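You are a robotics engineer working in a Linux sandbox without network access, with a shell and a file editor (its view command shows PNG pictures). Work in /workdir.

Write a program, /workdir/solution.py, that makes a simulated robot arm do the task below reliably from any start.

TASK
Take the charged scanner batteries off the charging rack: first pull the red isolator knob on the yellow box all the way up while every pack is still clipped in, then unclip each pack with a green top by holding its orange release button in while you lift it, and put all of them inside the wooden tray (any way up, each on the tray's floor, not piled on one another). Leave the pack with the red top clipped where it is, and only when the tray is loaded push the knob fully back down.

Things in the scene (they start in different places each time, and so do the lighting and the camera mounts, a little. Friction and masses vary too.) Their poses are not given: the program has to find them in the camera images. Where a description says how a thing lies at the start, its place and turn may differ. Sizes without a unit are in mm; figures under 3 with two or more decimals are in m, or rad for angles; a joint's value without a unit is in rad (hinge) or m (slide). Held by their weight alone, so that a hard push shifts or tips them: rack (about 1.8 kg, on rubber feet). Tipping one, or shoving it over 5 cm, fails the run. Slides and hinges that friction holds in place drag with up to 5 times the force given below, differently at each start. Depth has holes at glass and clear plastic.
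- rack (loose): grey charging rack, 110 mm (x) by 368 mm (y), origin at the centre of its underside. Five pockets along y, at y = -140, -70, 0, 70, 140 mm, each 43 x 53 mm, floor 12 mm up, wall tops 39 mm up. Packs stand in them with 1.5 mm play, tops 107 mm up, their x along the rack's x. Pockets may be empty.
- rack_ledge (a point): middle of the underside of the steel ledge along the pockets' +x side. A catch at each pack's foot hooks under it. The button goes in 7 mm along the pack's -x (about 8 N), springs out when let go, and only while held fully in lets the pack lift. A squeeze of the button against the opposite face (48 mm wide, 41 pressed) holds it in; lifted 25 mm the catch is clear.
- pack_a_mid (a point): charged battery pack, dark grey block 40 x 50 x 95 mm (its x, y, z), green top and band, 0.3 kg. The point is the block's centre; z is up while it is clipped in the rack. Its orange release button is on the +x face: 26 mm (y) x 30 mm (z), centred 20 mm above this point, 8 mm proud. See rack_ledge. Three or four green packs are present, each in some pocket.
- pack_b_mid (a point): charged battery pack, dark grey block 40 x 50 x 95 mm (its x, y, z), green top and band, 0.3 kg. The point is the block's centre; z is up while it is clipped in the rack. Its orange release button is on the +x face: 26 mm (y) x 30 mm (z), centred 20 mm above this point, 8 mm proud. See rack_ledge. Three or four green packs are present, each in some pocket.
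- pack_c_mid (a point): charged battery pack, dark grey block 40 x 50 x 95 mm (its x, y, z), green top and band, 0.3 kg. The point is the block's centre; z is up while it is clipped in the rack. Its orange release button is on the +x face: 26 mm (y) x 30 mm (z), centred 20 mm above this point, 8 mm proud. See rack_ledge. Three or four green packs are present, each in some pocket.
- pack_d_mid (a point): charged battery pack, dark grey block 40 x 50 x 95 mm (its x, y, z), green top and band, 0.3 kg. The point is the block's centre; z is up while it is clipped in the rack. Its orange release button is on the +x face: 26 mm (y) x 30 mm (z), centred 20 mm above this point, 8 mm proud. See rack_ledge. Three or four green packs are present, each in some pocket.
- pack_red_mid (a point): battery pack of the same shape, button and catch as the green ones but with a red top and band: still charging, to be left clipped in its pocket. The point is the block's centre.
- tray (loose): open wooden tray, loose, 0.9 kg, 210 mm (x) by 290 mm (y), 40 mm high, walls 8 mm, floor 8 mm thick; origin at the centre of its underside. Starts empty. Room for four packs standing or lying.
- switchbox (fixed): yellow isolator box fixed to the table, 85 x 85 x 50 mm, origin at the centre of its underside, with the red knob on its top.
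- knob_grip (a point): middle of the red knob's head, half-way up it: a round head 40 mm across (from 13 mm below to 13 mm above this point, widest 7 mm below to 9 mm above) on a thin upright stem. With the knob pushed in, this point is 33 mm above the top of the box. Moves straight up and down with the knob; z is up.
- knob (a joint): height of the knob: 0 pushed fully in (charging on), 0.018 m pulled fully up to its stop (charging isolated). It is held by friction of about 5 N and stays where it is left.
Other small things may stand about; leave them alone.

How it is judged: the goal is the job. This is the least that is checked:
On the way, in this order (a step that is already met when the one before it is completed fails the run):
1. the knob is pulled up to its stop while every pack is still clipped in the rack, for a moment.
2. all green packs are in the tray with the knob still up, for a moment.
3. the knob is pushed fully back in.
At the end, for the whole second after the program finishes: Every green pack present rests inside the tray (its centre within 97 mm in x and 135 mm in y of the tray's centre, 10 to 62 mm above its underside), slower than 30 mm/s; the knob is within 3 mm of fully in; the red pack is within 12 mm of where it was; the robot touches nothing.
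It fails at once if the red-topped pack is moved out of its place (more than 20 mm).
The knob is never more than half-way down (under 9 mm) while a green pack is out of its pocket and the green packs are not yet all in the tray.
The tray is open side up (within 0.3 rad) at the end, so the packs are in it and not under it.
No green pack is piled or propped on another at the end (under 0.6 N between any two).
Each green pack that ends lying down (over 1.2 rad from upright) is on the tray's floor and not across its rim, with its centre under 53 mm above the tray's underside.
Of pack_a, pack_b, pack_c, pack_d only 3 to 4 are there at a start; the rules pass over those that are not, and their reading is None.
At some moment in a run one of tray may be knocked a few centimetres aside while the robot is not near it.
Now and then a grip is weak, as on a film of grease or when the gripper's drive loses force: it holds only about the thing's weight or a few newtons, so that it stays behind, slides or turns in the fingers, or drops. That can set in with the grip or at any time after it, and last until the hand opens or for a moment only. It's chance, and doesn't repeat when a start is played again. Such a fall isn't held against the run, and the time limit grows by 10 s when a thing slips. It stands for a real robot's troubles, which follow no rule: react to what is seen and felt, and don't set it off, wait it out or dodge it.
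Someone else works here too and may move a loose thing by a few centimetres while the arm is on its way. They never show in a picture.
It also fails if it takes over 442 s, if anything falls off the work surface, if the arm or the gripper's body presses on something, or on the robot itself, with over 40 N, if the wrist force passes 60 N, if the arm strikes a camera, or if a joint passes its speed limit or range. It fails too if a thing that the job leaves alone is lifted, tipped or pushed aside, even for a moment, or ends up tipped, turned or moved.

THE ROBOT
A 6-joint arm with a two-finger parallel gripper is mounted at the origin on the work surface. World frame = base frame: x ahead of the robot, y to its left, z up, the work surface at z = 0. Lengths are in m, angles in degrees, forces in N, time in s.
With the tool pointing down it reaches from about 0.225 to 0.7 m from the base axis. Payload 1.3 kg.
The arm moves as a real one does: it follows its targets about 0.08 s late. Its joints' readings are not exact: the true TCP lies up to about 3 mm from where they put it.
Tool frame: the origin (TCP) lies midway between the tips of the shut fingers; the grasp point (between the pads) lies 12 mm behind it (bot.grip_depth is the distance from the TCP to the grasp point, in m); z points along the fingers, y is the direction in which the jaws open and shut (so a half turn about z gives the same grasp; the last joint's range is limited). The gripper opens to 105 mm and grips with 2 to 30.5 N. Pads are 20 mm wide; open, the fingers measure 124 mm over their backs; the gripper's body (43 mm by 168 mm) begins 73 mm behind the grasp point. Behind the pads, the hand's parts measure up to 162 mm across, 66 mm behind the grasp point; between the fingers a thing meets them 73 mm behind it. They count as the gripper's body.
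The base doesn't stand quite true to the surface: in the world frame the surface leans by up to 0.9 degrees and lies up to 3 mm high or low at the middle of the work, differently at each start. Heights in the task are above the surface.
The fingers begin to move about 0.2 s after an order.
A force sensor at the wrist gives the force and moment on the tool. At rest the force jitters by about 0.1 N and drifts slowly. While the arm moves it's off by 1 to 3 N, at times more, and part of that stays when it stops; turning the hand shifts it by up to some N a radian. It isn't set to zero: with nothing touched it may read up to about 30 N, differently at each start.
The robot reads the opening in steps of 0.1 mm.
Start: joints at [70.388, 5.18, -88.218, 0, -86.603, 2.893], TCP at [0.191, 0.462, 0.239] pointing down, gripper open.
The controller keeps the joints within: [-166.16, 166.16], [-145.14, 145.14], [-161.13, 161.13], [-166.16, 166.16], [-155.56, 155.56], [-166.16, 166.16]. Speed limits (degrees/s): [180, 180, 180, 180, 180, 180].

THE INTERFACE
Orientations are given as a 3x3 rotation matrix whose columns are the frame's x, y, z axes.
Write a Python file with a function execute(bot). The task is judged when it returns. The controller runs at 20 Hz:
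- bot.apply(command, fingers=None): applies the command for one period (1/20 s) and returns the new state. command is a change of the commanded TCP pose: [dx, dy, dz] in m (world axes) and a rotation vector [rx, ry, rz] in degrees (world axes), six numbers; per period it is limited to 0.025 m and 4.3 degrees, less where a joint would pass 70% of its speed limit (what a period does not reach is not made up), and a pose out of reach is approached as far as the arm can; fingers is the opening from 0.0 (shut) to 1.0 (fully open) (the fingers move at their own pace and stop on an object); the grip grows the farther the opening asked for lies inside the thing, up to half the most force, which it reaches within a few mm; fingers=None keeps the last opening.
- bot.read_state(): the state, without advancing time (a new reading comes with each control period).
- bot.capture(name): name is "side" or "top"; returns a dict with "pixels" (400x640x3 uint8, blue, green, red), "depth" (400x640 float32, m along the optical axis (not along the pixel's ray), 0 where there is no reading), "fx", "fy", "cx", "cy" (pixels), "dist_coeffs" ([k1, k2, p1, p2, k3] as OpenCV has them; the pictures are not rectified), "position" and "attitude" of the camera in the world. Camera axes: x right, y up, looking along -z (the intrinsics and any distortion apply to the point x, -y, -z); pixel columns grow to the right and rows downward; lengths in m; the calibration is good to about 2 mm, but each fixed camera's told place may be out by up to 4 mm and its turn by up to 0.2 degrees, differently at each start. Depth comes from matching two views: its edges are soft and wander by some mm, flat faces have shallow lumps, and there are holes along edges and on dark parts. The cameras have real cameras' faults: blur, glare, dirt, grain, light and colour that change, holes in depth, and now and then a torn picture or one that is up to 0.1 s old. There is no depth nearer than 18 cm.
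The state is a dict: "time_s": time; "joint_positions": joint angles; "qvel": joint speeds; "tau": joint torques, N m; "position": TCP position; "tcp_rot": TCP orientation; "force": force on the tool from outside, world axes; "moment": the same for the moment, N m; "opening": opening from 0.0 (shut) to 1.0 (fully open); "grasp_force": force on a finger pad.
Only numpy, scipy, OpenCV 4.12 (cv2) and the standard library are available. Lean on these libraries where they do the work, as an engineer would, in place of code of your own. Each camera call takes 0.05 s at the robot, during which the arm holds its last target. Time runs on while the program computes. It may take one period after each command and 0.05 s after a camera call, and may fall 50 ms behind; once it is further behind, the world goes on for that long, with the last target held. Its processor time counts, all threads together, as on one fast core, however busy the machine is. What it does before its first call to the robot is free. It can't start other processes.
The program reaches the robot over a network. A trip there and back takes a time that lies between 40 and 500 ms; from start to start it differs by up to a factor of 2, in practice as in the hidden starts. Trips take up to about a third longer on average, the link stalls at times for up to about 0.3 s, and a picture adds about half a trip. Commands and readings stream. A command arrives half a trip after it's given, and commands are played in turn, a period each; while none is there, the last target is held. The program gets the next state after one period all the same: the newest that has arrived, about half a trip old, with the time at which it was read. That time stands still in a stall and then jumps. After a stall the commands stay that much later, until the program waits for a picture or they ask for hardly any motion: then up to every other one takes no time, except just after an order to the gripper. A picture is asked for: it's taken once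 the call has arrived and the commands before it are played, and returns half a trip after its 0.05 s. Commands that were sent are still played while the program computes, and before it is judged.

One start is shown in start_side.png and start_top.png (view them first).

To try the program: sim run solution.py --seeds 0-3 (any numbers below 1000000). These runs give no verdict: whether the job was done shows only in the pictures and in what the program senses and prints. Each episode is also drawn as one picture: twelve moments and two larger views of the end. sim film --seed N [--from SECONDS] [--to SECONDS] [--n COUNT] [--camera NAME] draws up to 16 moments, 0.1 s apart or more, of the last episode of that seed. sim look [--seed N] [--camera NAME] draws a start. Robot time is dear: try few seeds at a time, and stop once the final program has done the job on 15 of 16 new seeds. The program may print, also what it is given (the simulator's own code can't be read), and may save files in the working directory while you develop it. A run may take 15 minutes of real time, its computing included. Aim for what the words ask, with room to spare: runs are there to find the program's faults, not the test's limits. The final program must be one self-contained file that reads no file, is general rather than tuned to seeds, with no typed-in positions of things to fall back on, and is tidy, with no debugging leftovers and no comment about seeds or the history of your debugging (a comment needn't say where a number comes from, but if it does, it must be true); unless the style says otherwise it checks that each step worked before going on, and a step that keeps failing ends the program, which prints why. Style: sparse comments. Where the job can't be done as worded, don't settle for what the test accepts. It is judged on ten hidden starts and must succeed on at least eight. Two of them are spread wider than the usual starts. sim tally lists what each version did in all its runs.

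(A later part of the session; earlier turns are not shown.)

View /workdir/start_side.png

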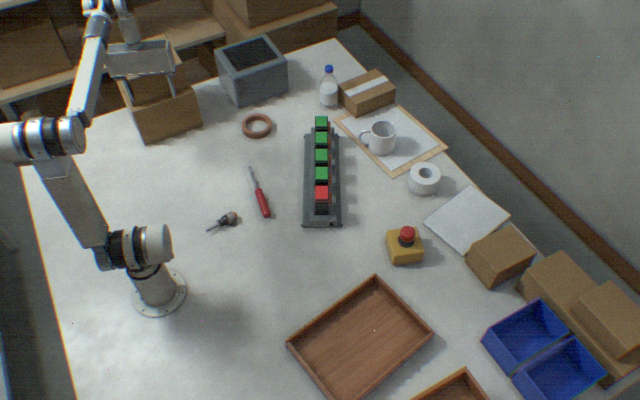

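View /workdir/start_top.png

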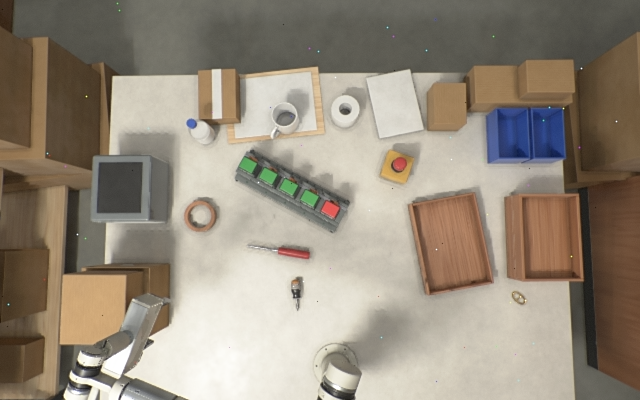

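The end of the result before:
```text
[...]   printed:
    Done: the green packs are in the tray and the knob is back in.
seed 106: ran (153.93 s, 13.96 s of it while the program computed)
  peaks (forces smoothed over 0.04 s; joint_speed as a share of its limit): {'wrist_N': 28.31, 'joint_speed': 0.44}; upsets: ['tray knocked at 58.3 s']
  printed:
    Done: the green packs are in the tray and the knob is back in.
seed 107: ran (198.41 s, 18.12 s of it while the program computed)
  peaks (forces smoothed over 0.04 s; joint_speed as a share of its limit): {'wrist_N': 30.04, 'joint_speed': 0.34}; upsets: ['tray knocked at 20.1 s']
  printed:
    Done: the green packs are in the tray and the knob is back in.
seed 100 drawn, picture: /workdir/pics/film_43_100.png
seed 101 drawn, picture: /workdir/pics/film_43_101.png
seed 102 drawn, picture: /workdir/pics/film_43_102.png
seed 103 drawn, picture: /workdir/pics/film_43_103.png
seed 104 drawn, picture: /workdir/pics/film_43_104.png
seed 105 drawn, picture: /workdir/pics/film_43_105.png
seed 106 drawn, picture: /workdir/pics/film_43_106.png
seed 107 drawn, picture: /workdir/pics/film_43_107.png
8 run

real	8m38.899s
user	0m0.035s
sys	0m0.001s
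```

```bash
cd /workdir; sim run solution.py --seeds 108-115; sim tally; python3 - <<'E'
import cv2,glob,numpy as np
im=[cv2.imread(sorted(glob.glob(f'pics/film_*_{s}.png'))[-1])[675:] for s in range(100,116)]
im=[np.hstack([i[60:360,100:540],i[40:420,720:1130][:300*0+380][40:340]]) for i in im]
for k in(0,1): cv2.imwrite(f'end{k}.png',np.vstack([np.hstack(im[8*k+i:8*k+i+2]) for i in range(0,8,2)]))
E
```

View /workdir/end0.png

View /workdir/end1.png

```text
seed 108: ran (186.13 s, 19.65 s of it while the program computed)
  peaks (forces smoothed over 0.04 s; joint_speed as a share of its limit): {'wrist_N': 28.49, 'joint_speed': 0.5}; upsets: ['tray knocked at 37.9 s', 'tray was moved 27 mm at 48.5 s']
  printed:
    Done: the green packs are in the tray and the knob is back in.
seed 109: ran (167.42 s, 14.55 s of it while the program computed)
  peaks (forces smoothed over 0.04 s; joint_speed as a share of its limit): {'wrist_N': 30.49, 'joint_speed': 0.47}
  printed:
    Done: the green packs are in the tray and the knob is back in.
seed 110: ran (202.22 s, 19.94 s of it while the program computed)
  peaks (forces smoothed over 0.04 s; joint_speed as a share of its limit): {'wrist_N': 30.7, 'joint_speed': 0.39}; upsets: ['tray knocked at 43.7 s']
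  printed:
    Done: the green packs are in the tray and the knob is back in.
seed 111: ran (193.75 s, 19.27 s of it while the program computed)
  peaks (forces smoothed over 0.04 s; joint_speed as a share of its limit): {'wrist_N': 29.85, 'joint_speed': 0.44}; upsets: ['tray knocked at 26.1 s']
  printed:
    Done: the green packs are in the tray and the knob is back in.
seed 112: ran (177.31 s, 14.41 s of it while the program computed)
  peaks (forces smoothed over 0.04 s; joint_speed as a share of its limit): {'wrist_N': 31.98, 'joint_speed': 0.49}; upsets: ['tray knocked at 35.3 s']
  printed:
    Done: the green packs are in the tray and the knob is back in.
seed 113: ran (157.34 s, 14.73 s of it while the program computed)
  peaks (forces smoothed over 0.04 s; joint_speed as a share of its limit): {'wrist_N': 28.28, 'joint_speed': 0.4}
  printed:
    Done: the green packs are in the tray and the knob is back in.
seed 114: ran (215.3 s, 19.39 s of it while the program computed)
  peaks (forces smoothed over 0.04 s; joint_speed as a share of its limit): {'wrist_N': 28.99, 'joint_speed': 0.42}; upsets: ['tray knocked at 55.1 s']
  printed:
    Done: the green packs are in the tray and the knob is back in.
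seed 115: ran (205.41 s, 19.54 s of it while the program computed)
  peaks (forces smoothed over 0.04 s; joint_speed as a share of its limit): {'wrist_N': 27.17, 'joint_speed': 0.47}; upsets: ['tray knocked at 9.7 s']
  printed:
    Done: the green packs are in the tray and the knob is back in.
seed 108 drawn, picture: /workdir/pics/film_51_108.png
seed 109 drawn, picture: /workdir/pics/film_51_109.png
seed 110 drawn, picture: /workdir/pics/film_51_110.png
seed 111 drawn, picture: /workdir/pics/film_51_111.png
seed 112 drawn, picture: /workdir/pics/film_51_112.png
seed 113 drawn, picture: /workdir/pics/film_51_113.png
seed 114 drawn, picture: /workdir/pics/film_51_114.png
seed 115 drawn, picture: /workdir/pics/film_51_115.png
8 run
version 1, grab.py: 12 runs, on seeds 0-11; peak wrist force 0 N, highest fall 0 mm, largest shift of a thing to be left alone 0 mm
version 2, e1.py: 1 runs, on seeds 0; peak wrist force 1 N, highest fall 0 mm, largest shift of a thing to be left alone 0 mm
version 3, e2.py: 2 runs, on seeds 0-1; peak wrist force 28 N, highest fall 0 mm, largest shift of a thing to be left alone 0 mm
version 4, dbg.py: 3 runs, on seeds 0-2; peak wrist force 30 N, highest fall 0 mm, largest shift of a thing to be left alone 12 mm
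version 5, dbg.py: 4 runs, on seeds 2-5; peak wrist force 32 N, highest fall 0 mm, largest shift of a thing to be left alone 12 mm
version 6, drop.py: 3 runs, on seeds 6-8; peak wrist force 37 N, highest fall 64 mm, largest shift of a thing to be left alone 117 mm
version 7, dbg.py: 6 runs, on seeds 12-17; peak wrist force 32 N, highest fall 0 mm, largest shift of a thing to be left alone 2 mm
version 8, slip.py: 3 runs, on seeds 9-11; peak wrist force 56 N, highest fall 67 mm, largest shift of a thing to be left alone 173 mm
version 9, slip.py: 1 runs, on seeds 11; peak wrist force 29 N, highest fall 44 mm, largest shift of a thing to be left alone 0 mm
version 10, solution.py as it stands: 16 runs, on seeds 100-115; peak wrist force 32 N, highest fall 0 mm, largest shift of a thing to be left alone 7 mm
```

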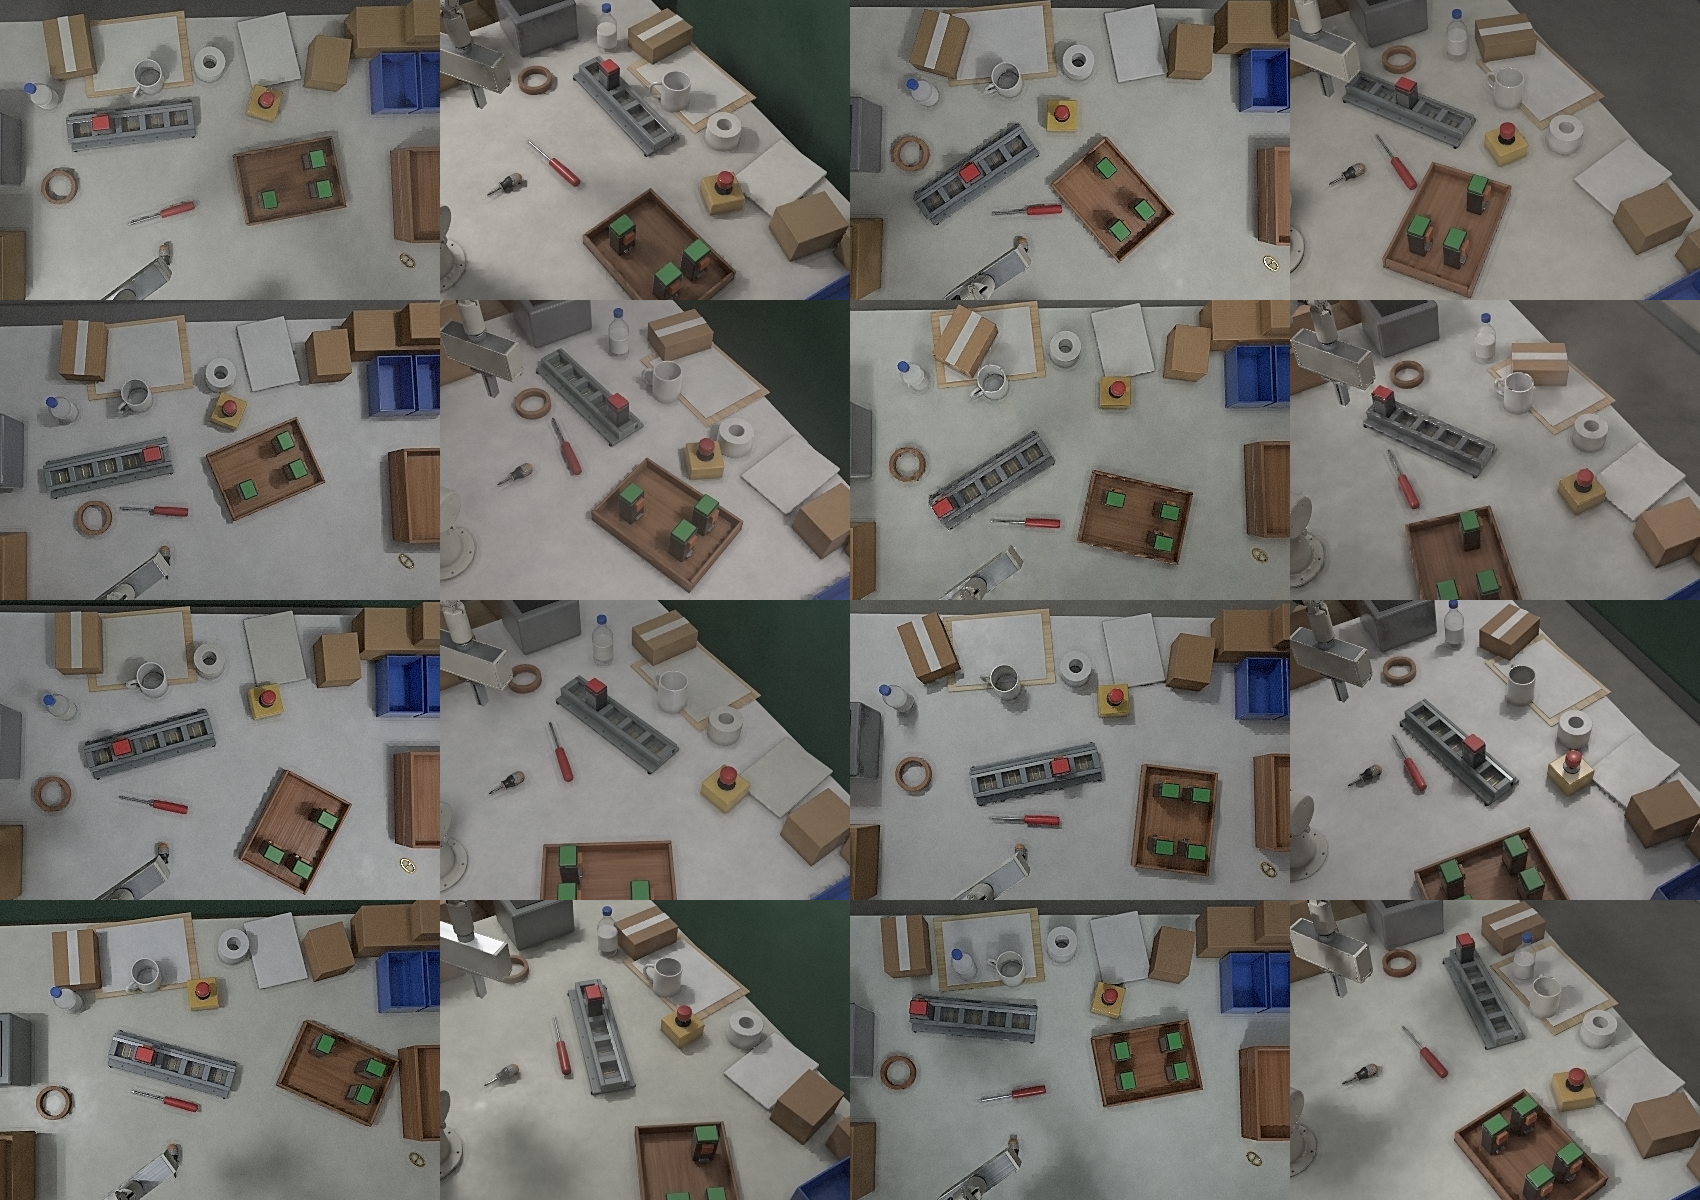

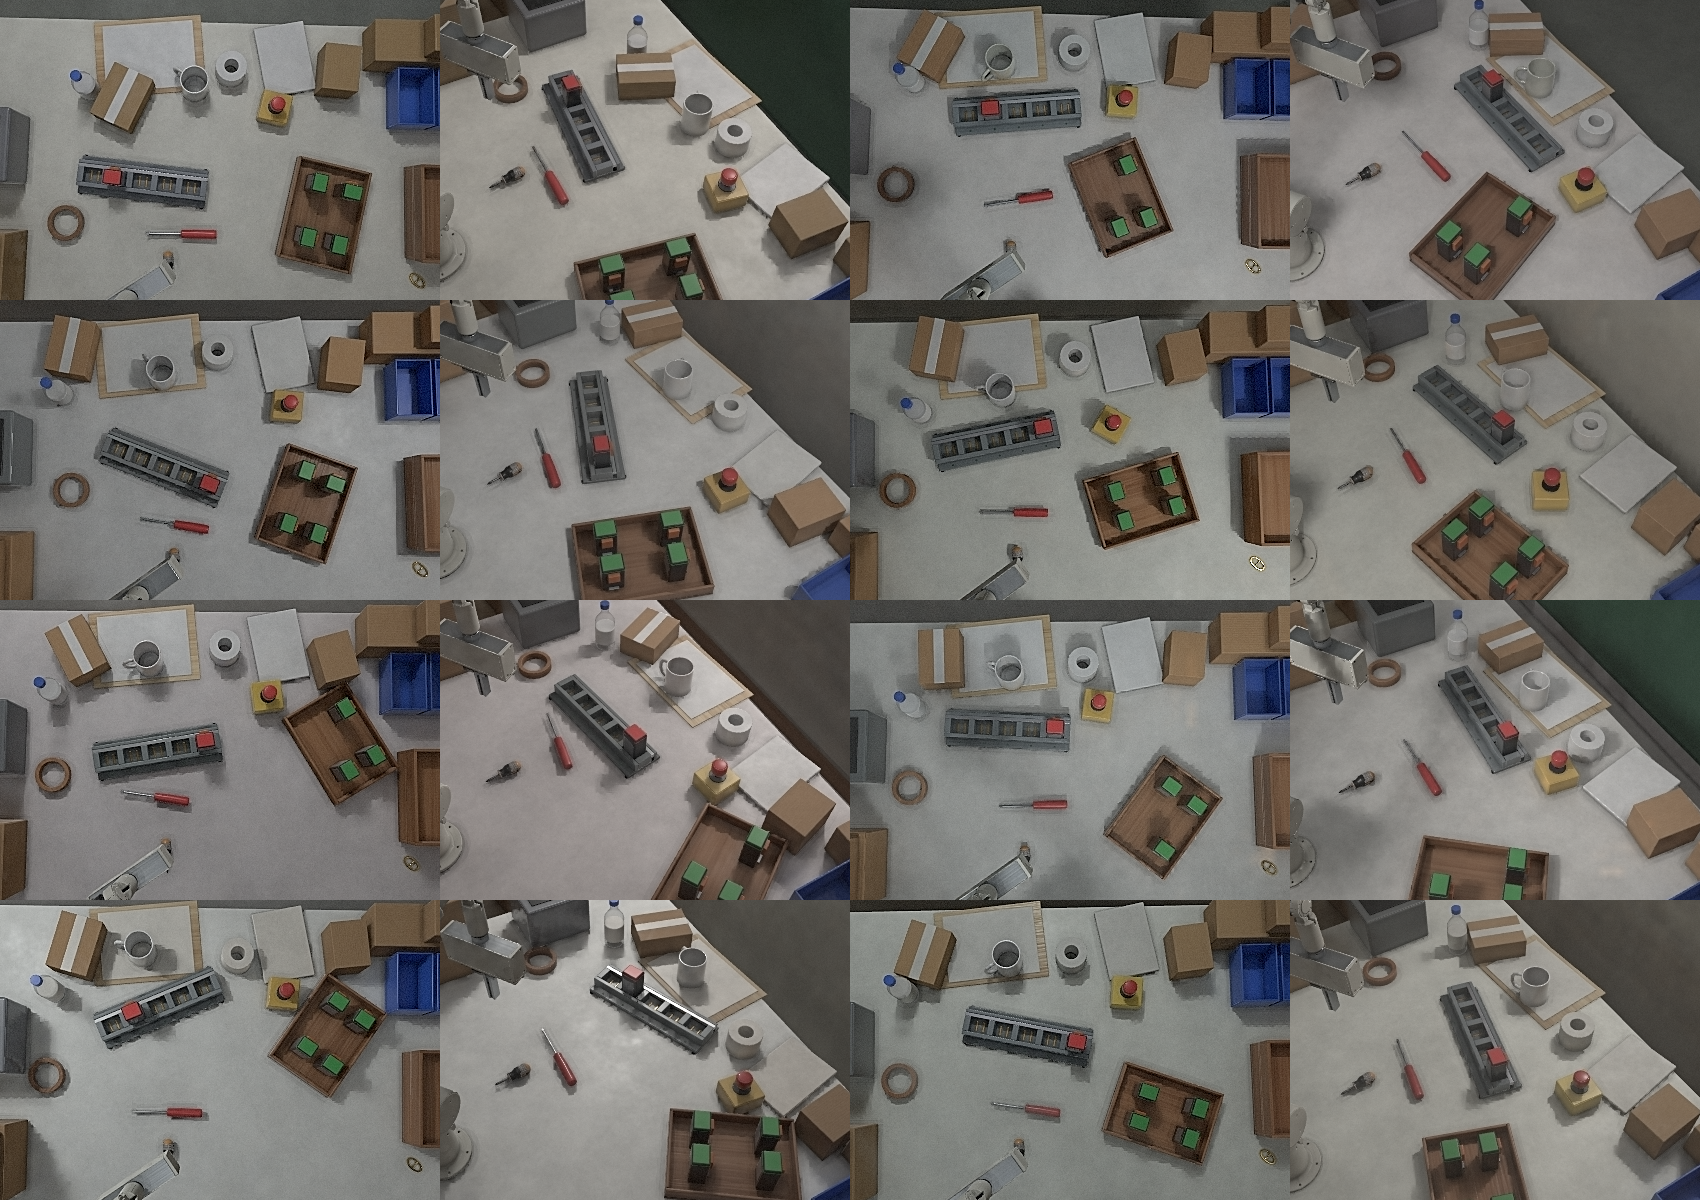

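```bash
cd /workdir; for a in "112 34.5 37" "114 54.3 56.8" "101 33.7 36.2" "106 57.5 60"; do set -- $a; f=$(sim film --seed $1 --from $2 --to $3 --n 2 --camera top | sed 's/.*picture: //'); cp $f k$1.png; done
python3 - <<'E'
import cv2,pickle,numpy as np
rows=[]
def row(a,b):
    a,b=[cv2.resize(x,(640,400))[50:300,150:560] for x in(a,b)]
    n=lambda x:cv2.GaussianBlur(x.astype('f4'),(0,0),.8)/x.mean((0,1))
    rows.append(cv2.resize(np.hstack([a,b,np.clip(abs(n(a)-n(b))*500,0,255).astype('u1')]),None,fx=1.5,fy=1.5))
g=lambda n:np.median([s['pixels'] for s in pickle.load(open(f'data/r0.4051_{n}.pkl','rb'))[0]],0).astype('u1')
row(g(1),g(2))
for s in(112,114,101,106):
    i=cv2.imread(f'k{s}.png');print(i.shape);w=int(i.shape[0]*4/3);row(i[:,:w],i[:,w:2*w])
cv2.imwrite('m.png',np.vstack(rows))
E
```

View /workdir/m.png

```text
(450, 1200, 3)
(450, 1200, 3)
(450, 1200, 3)
(450, 1200, 3)
```

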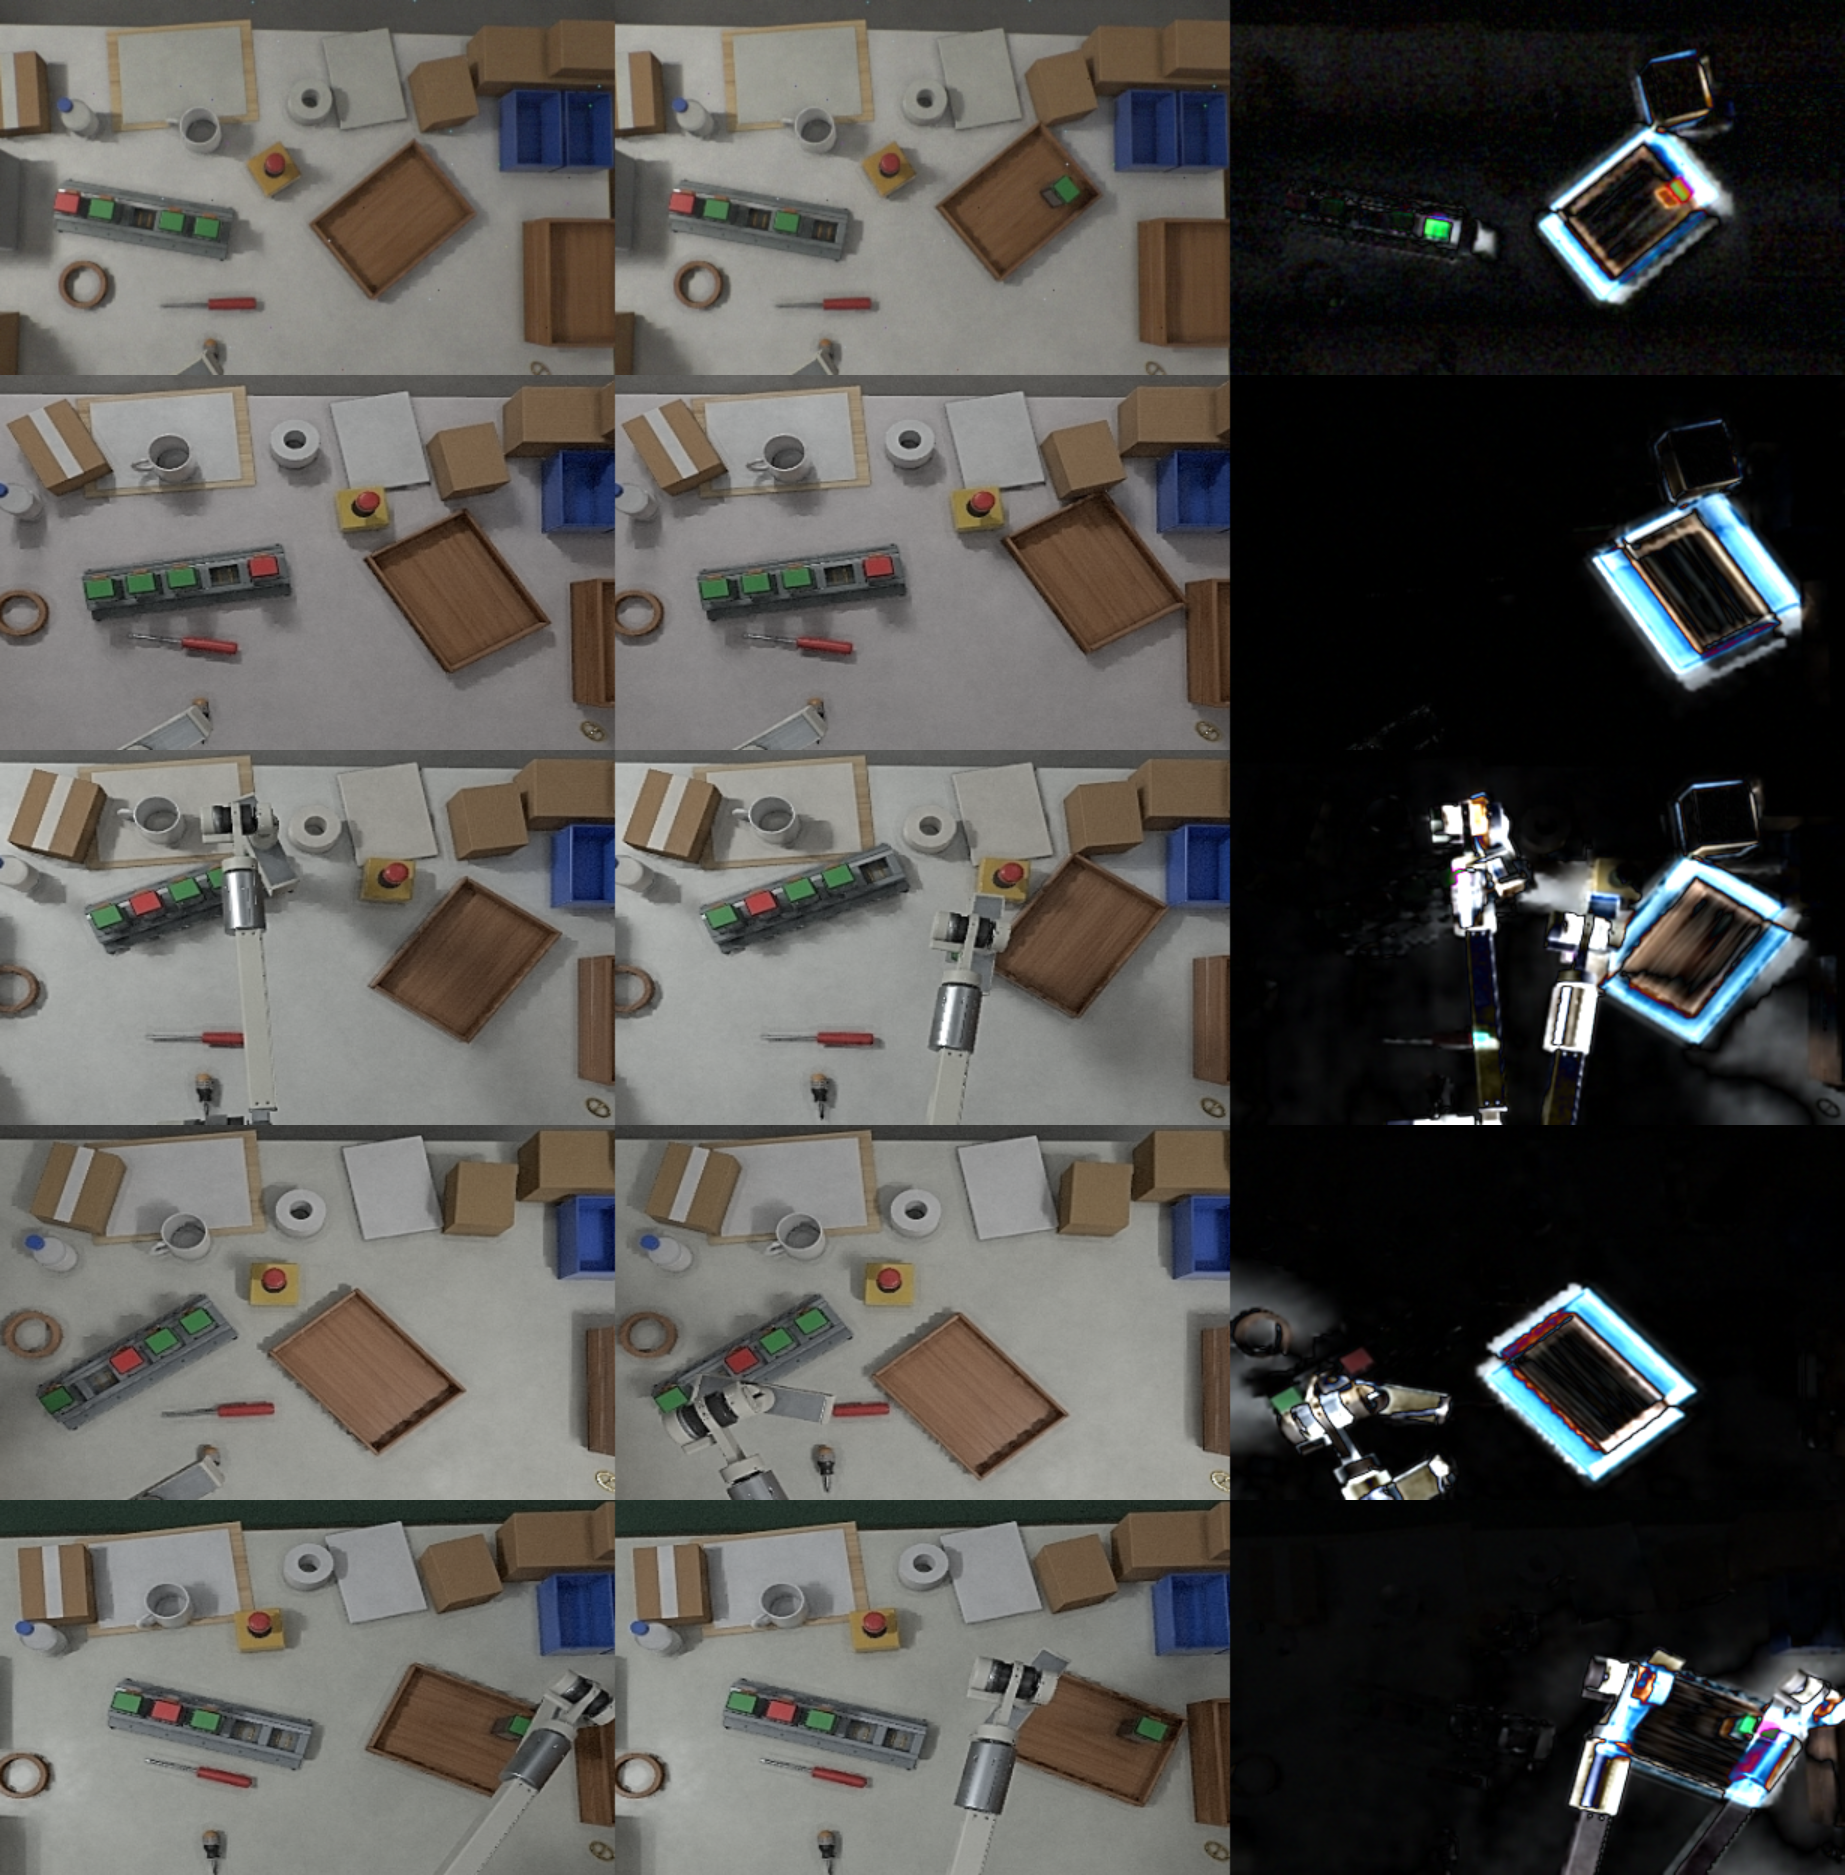

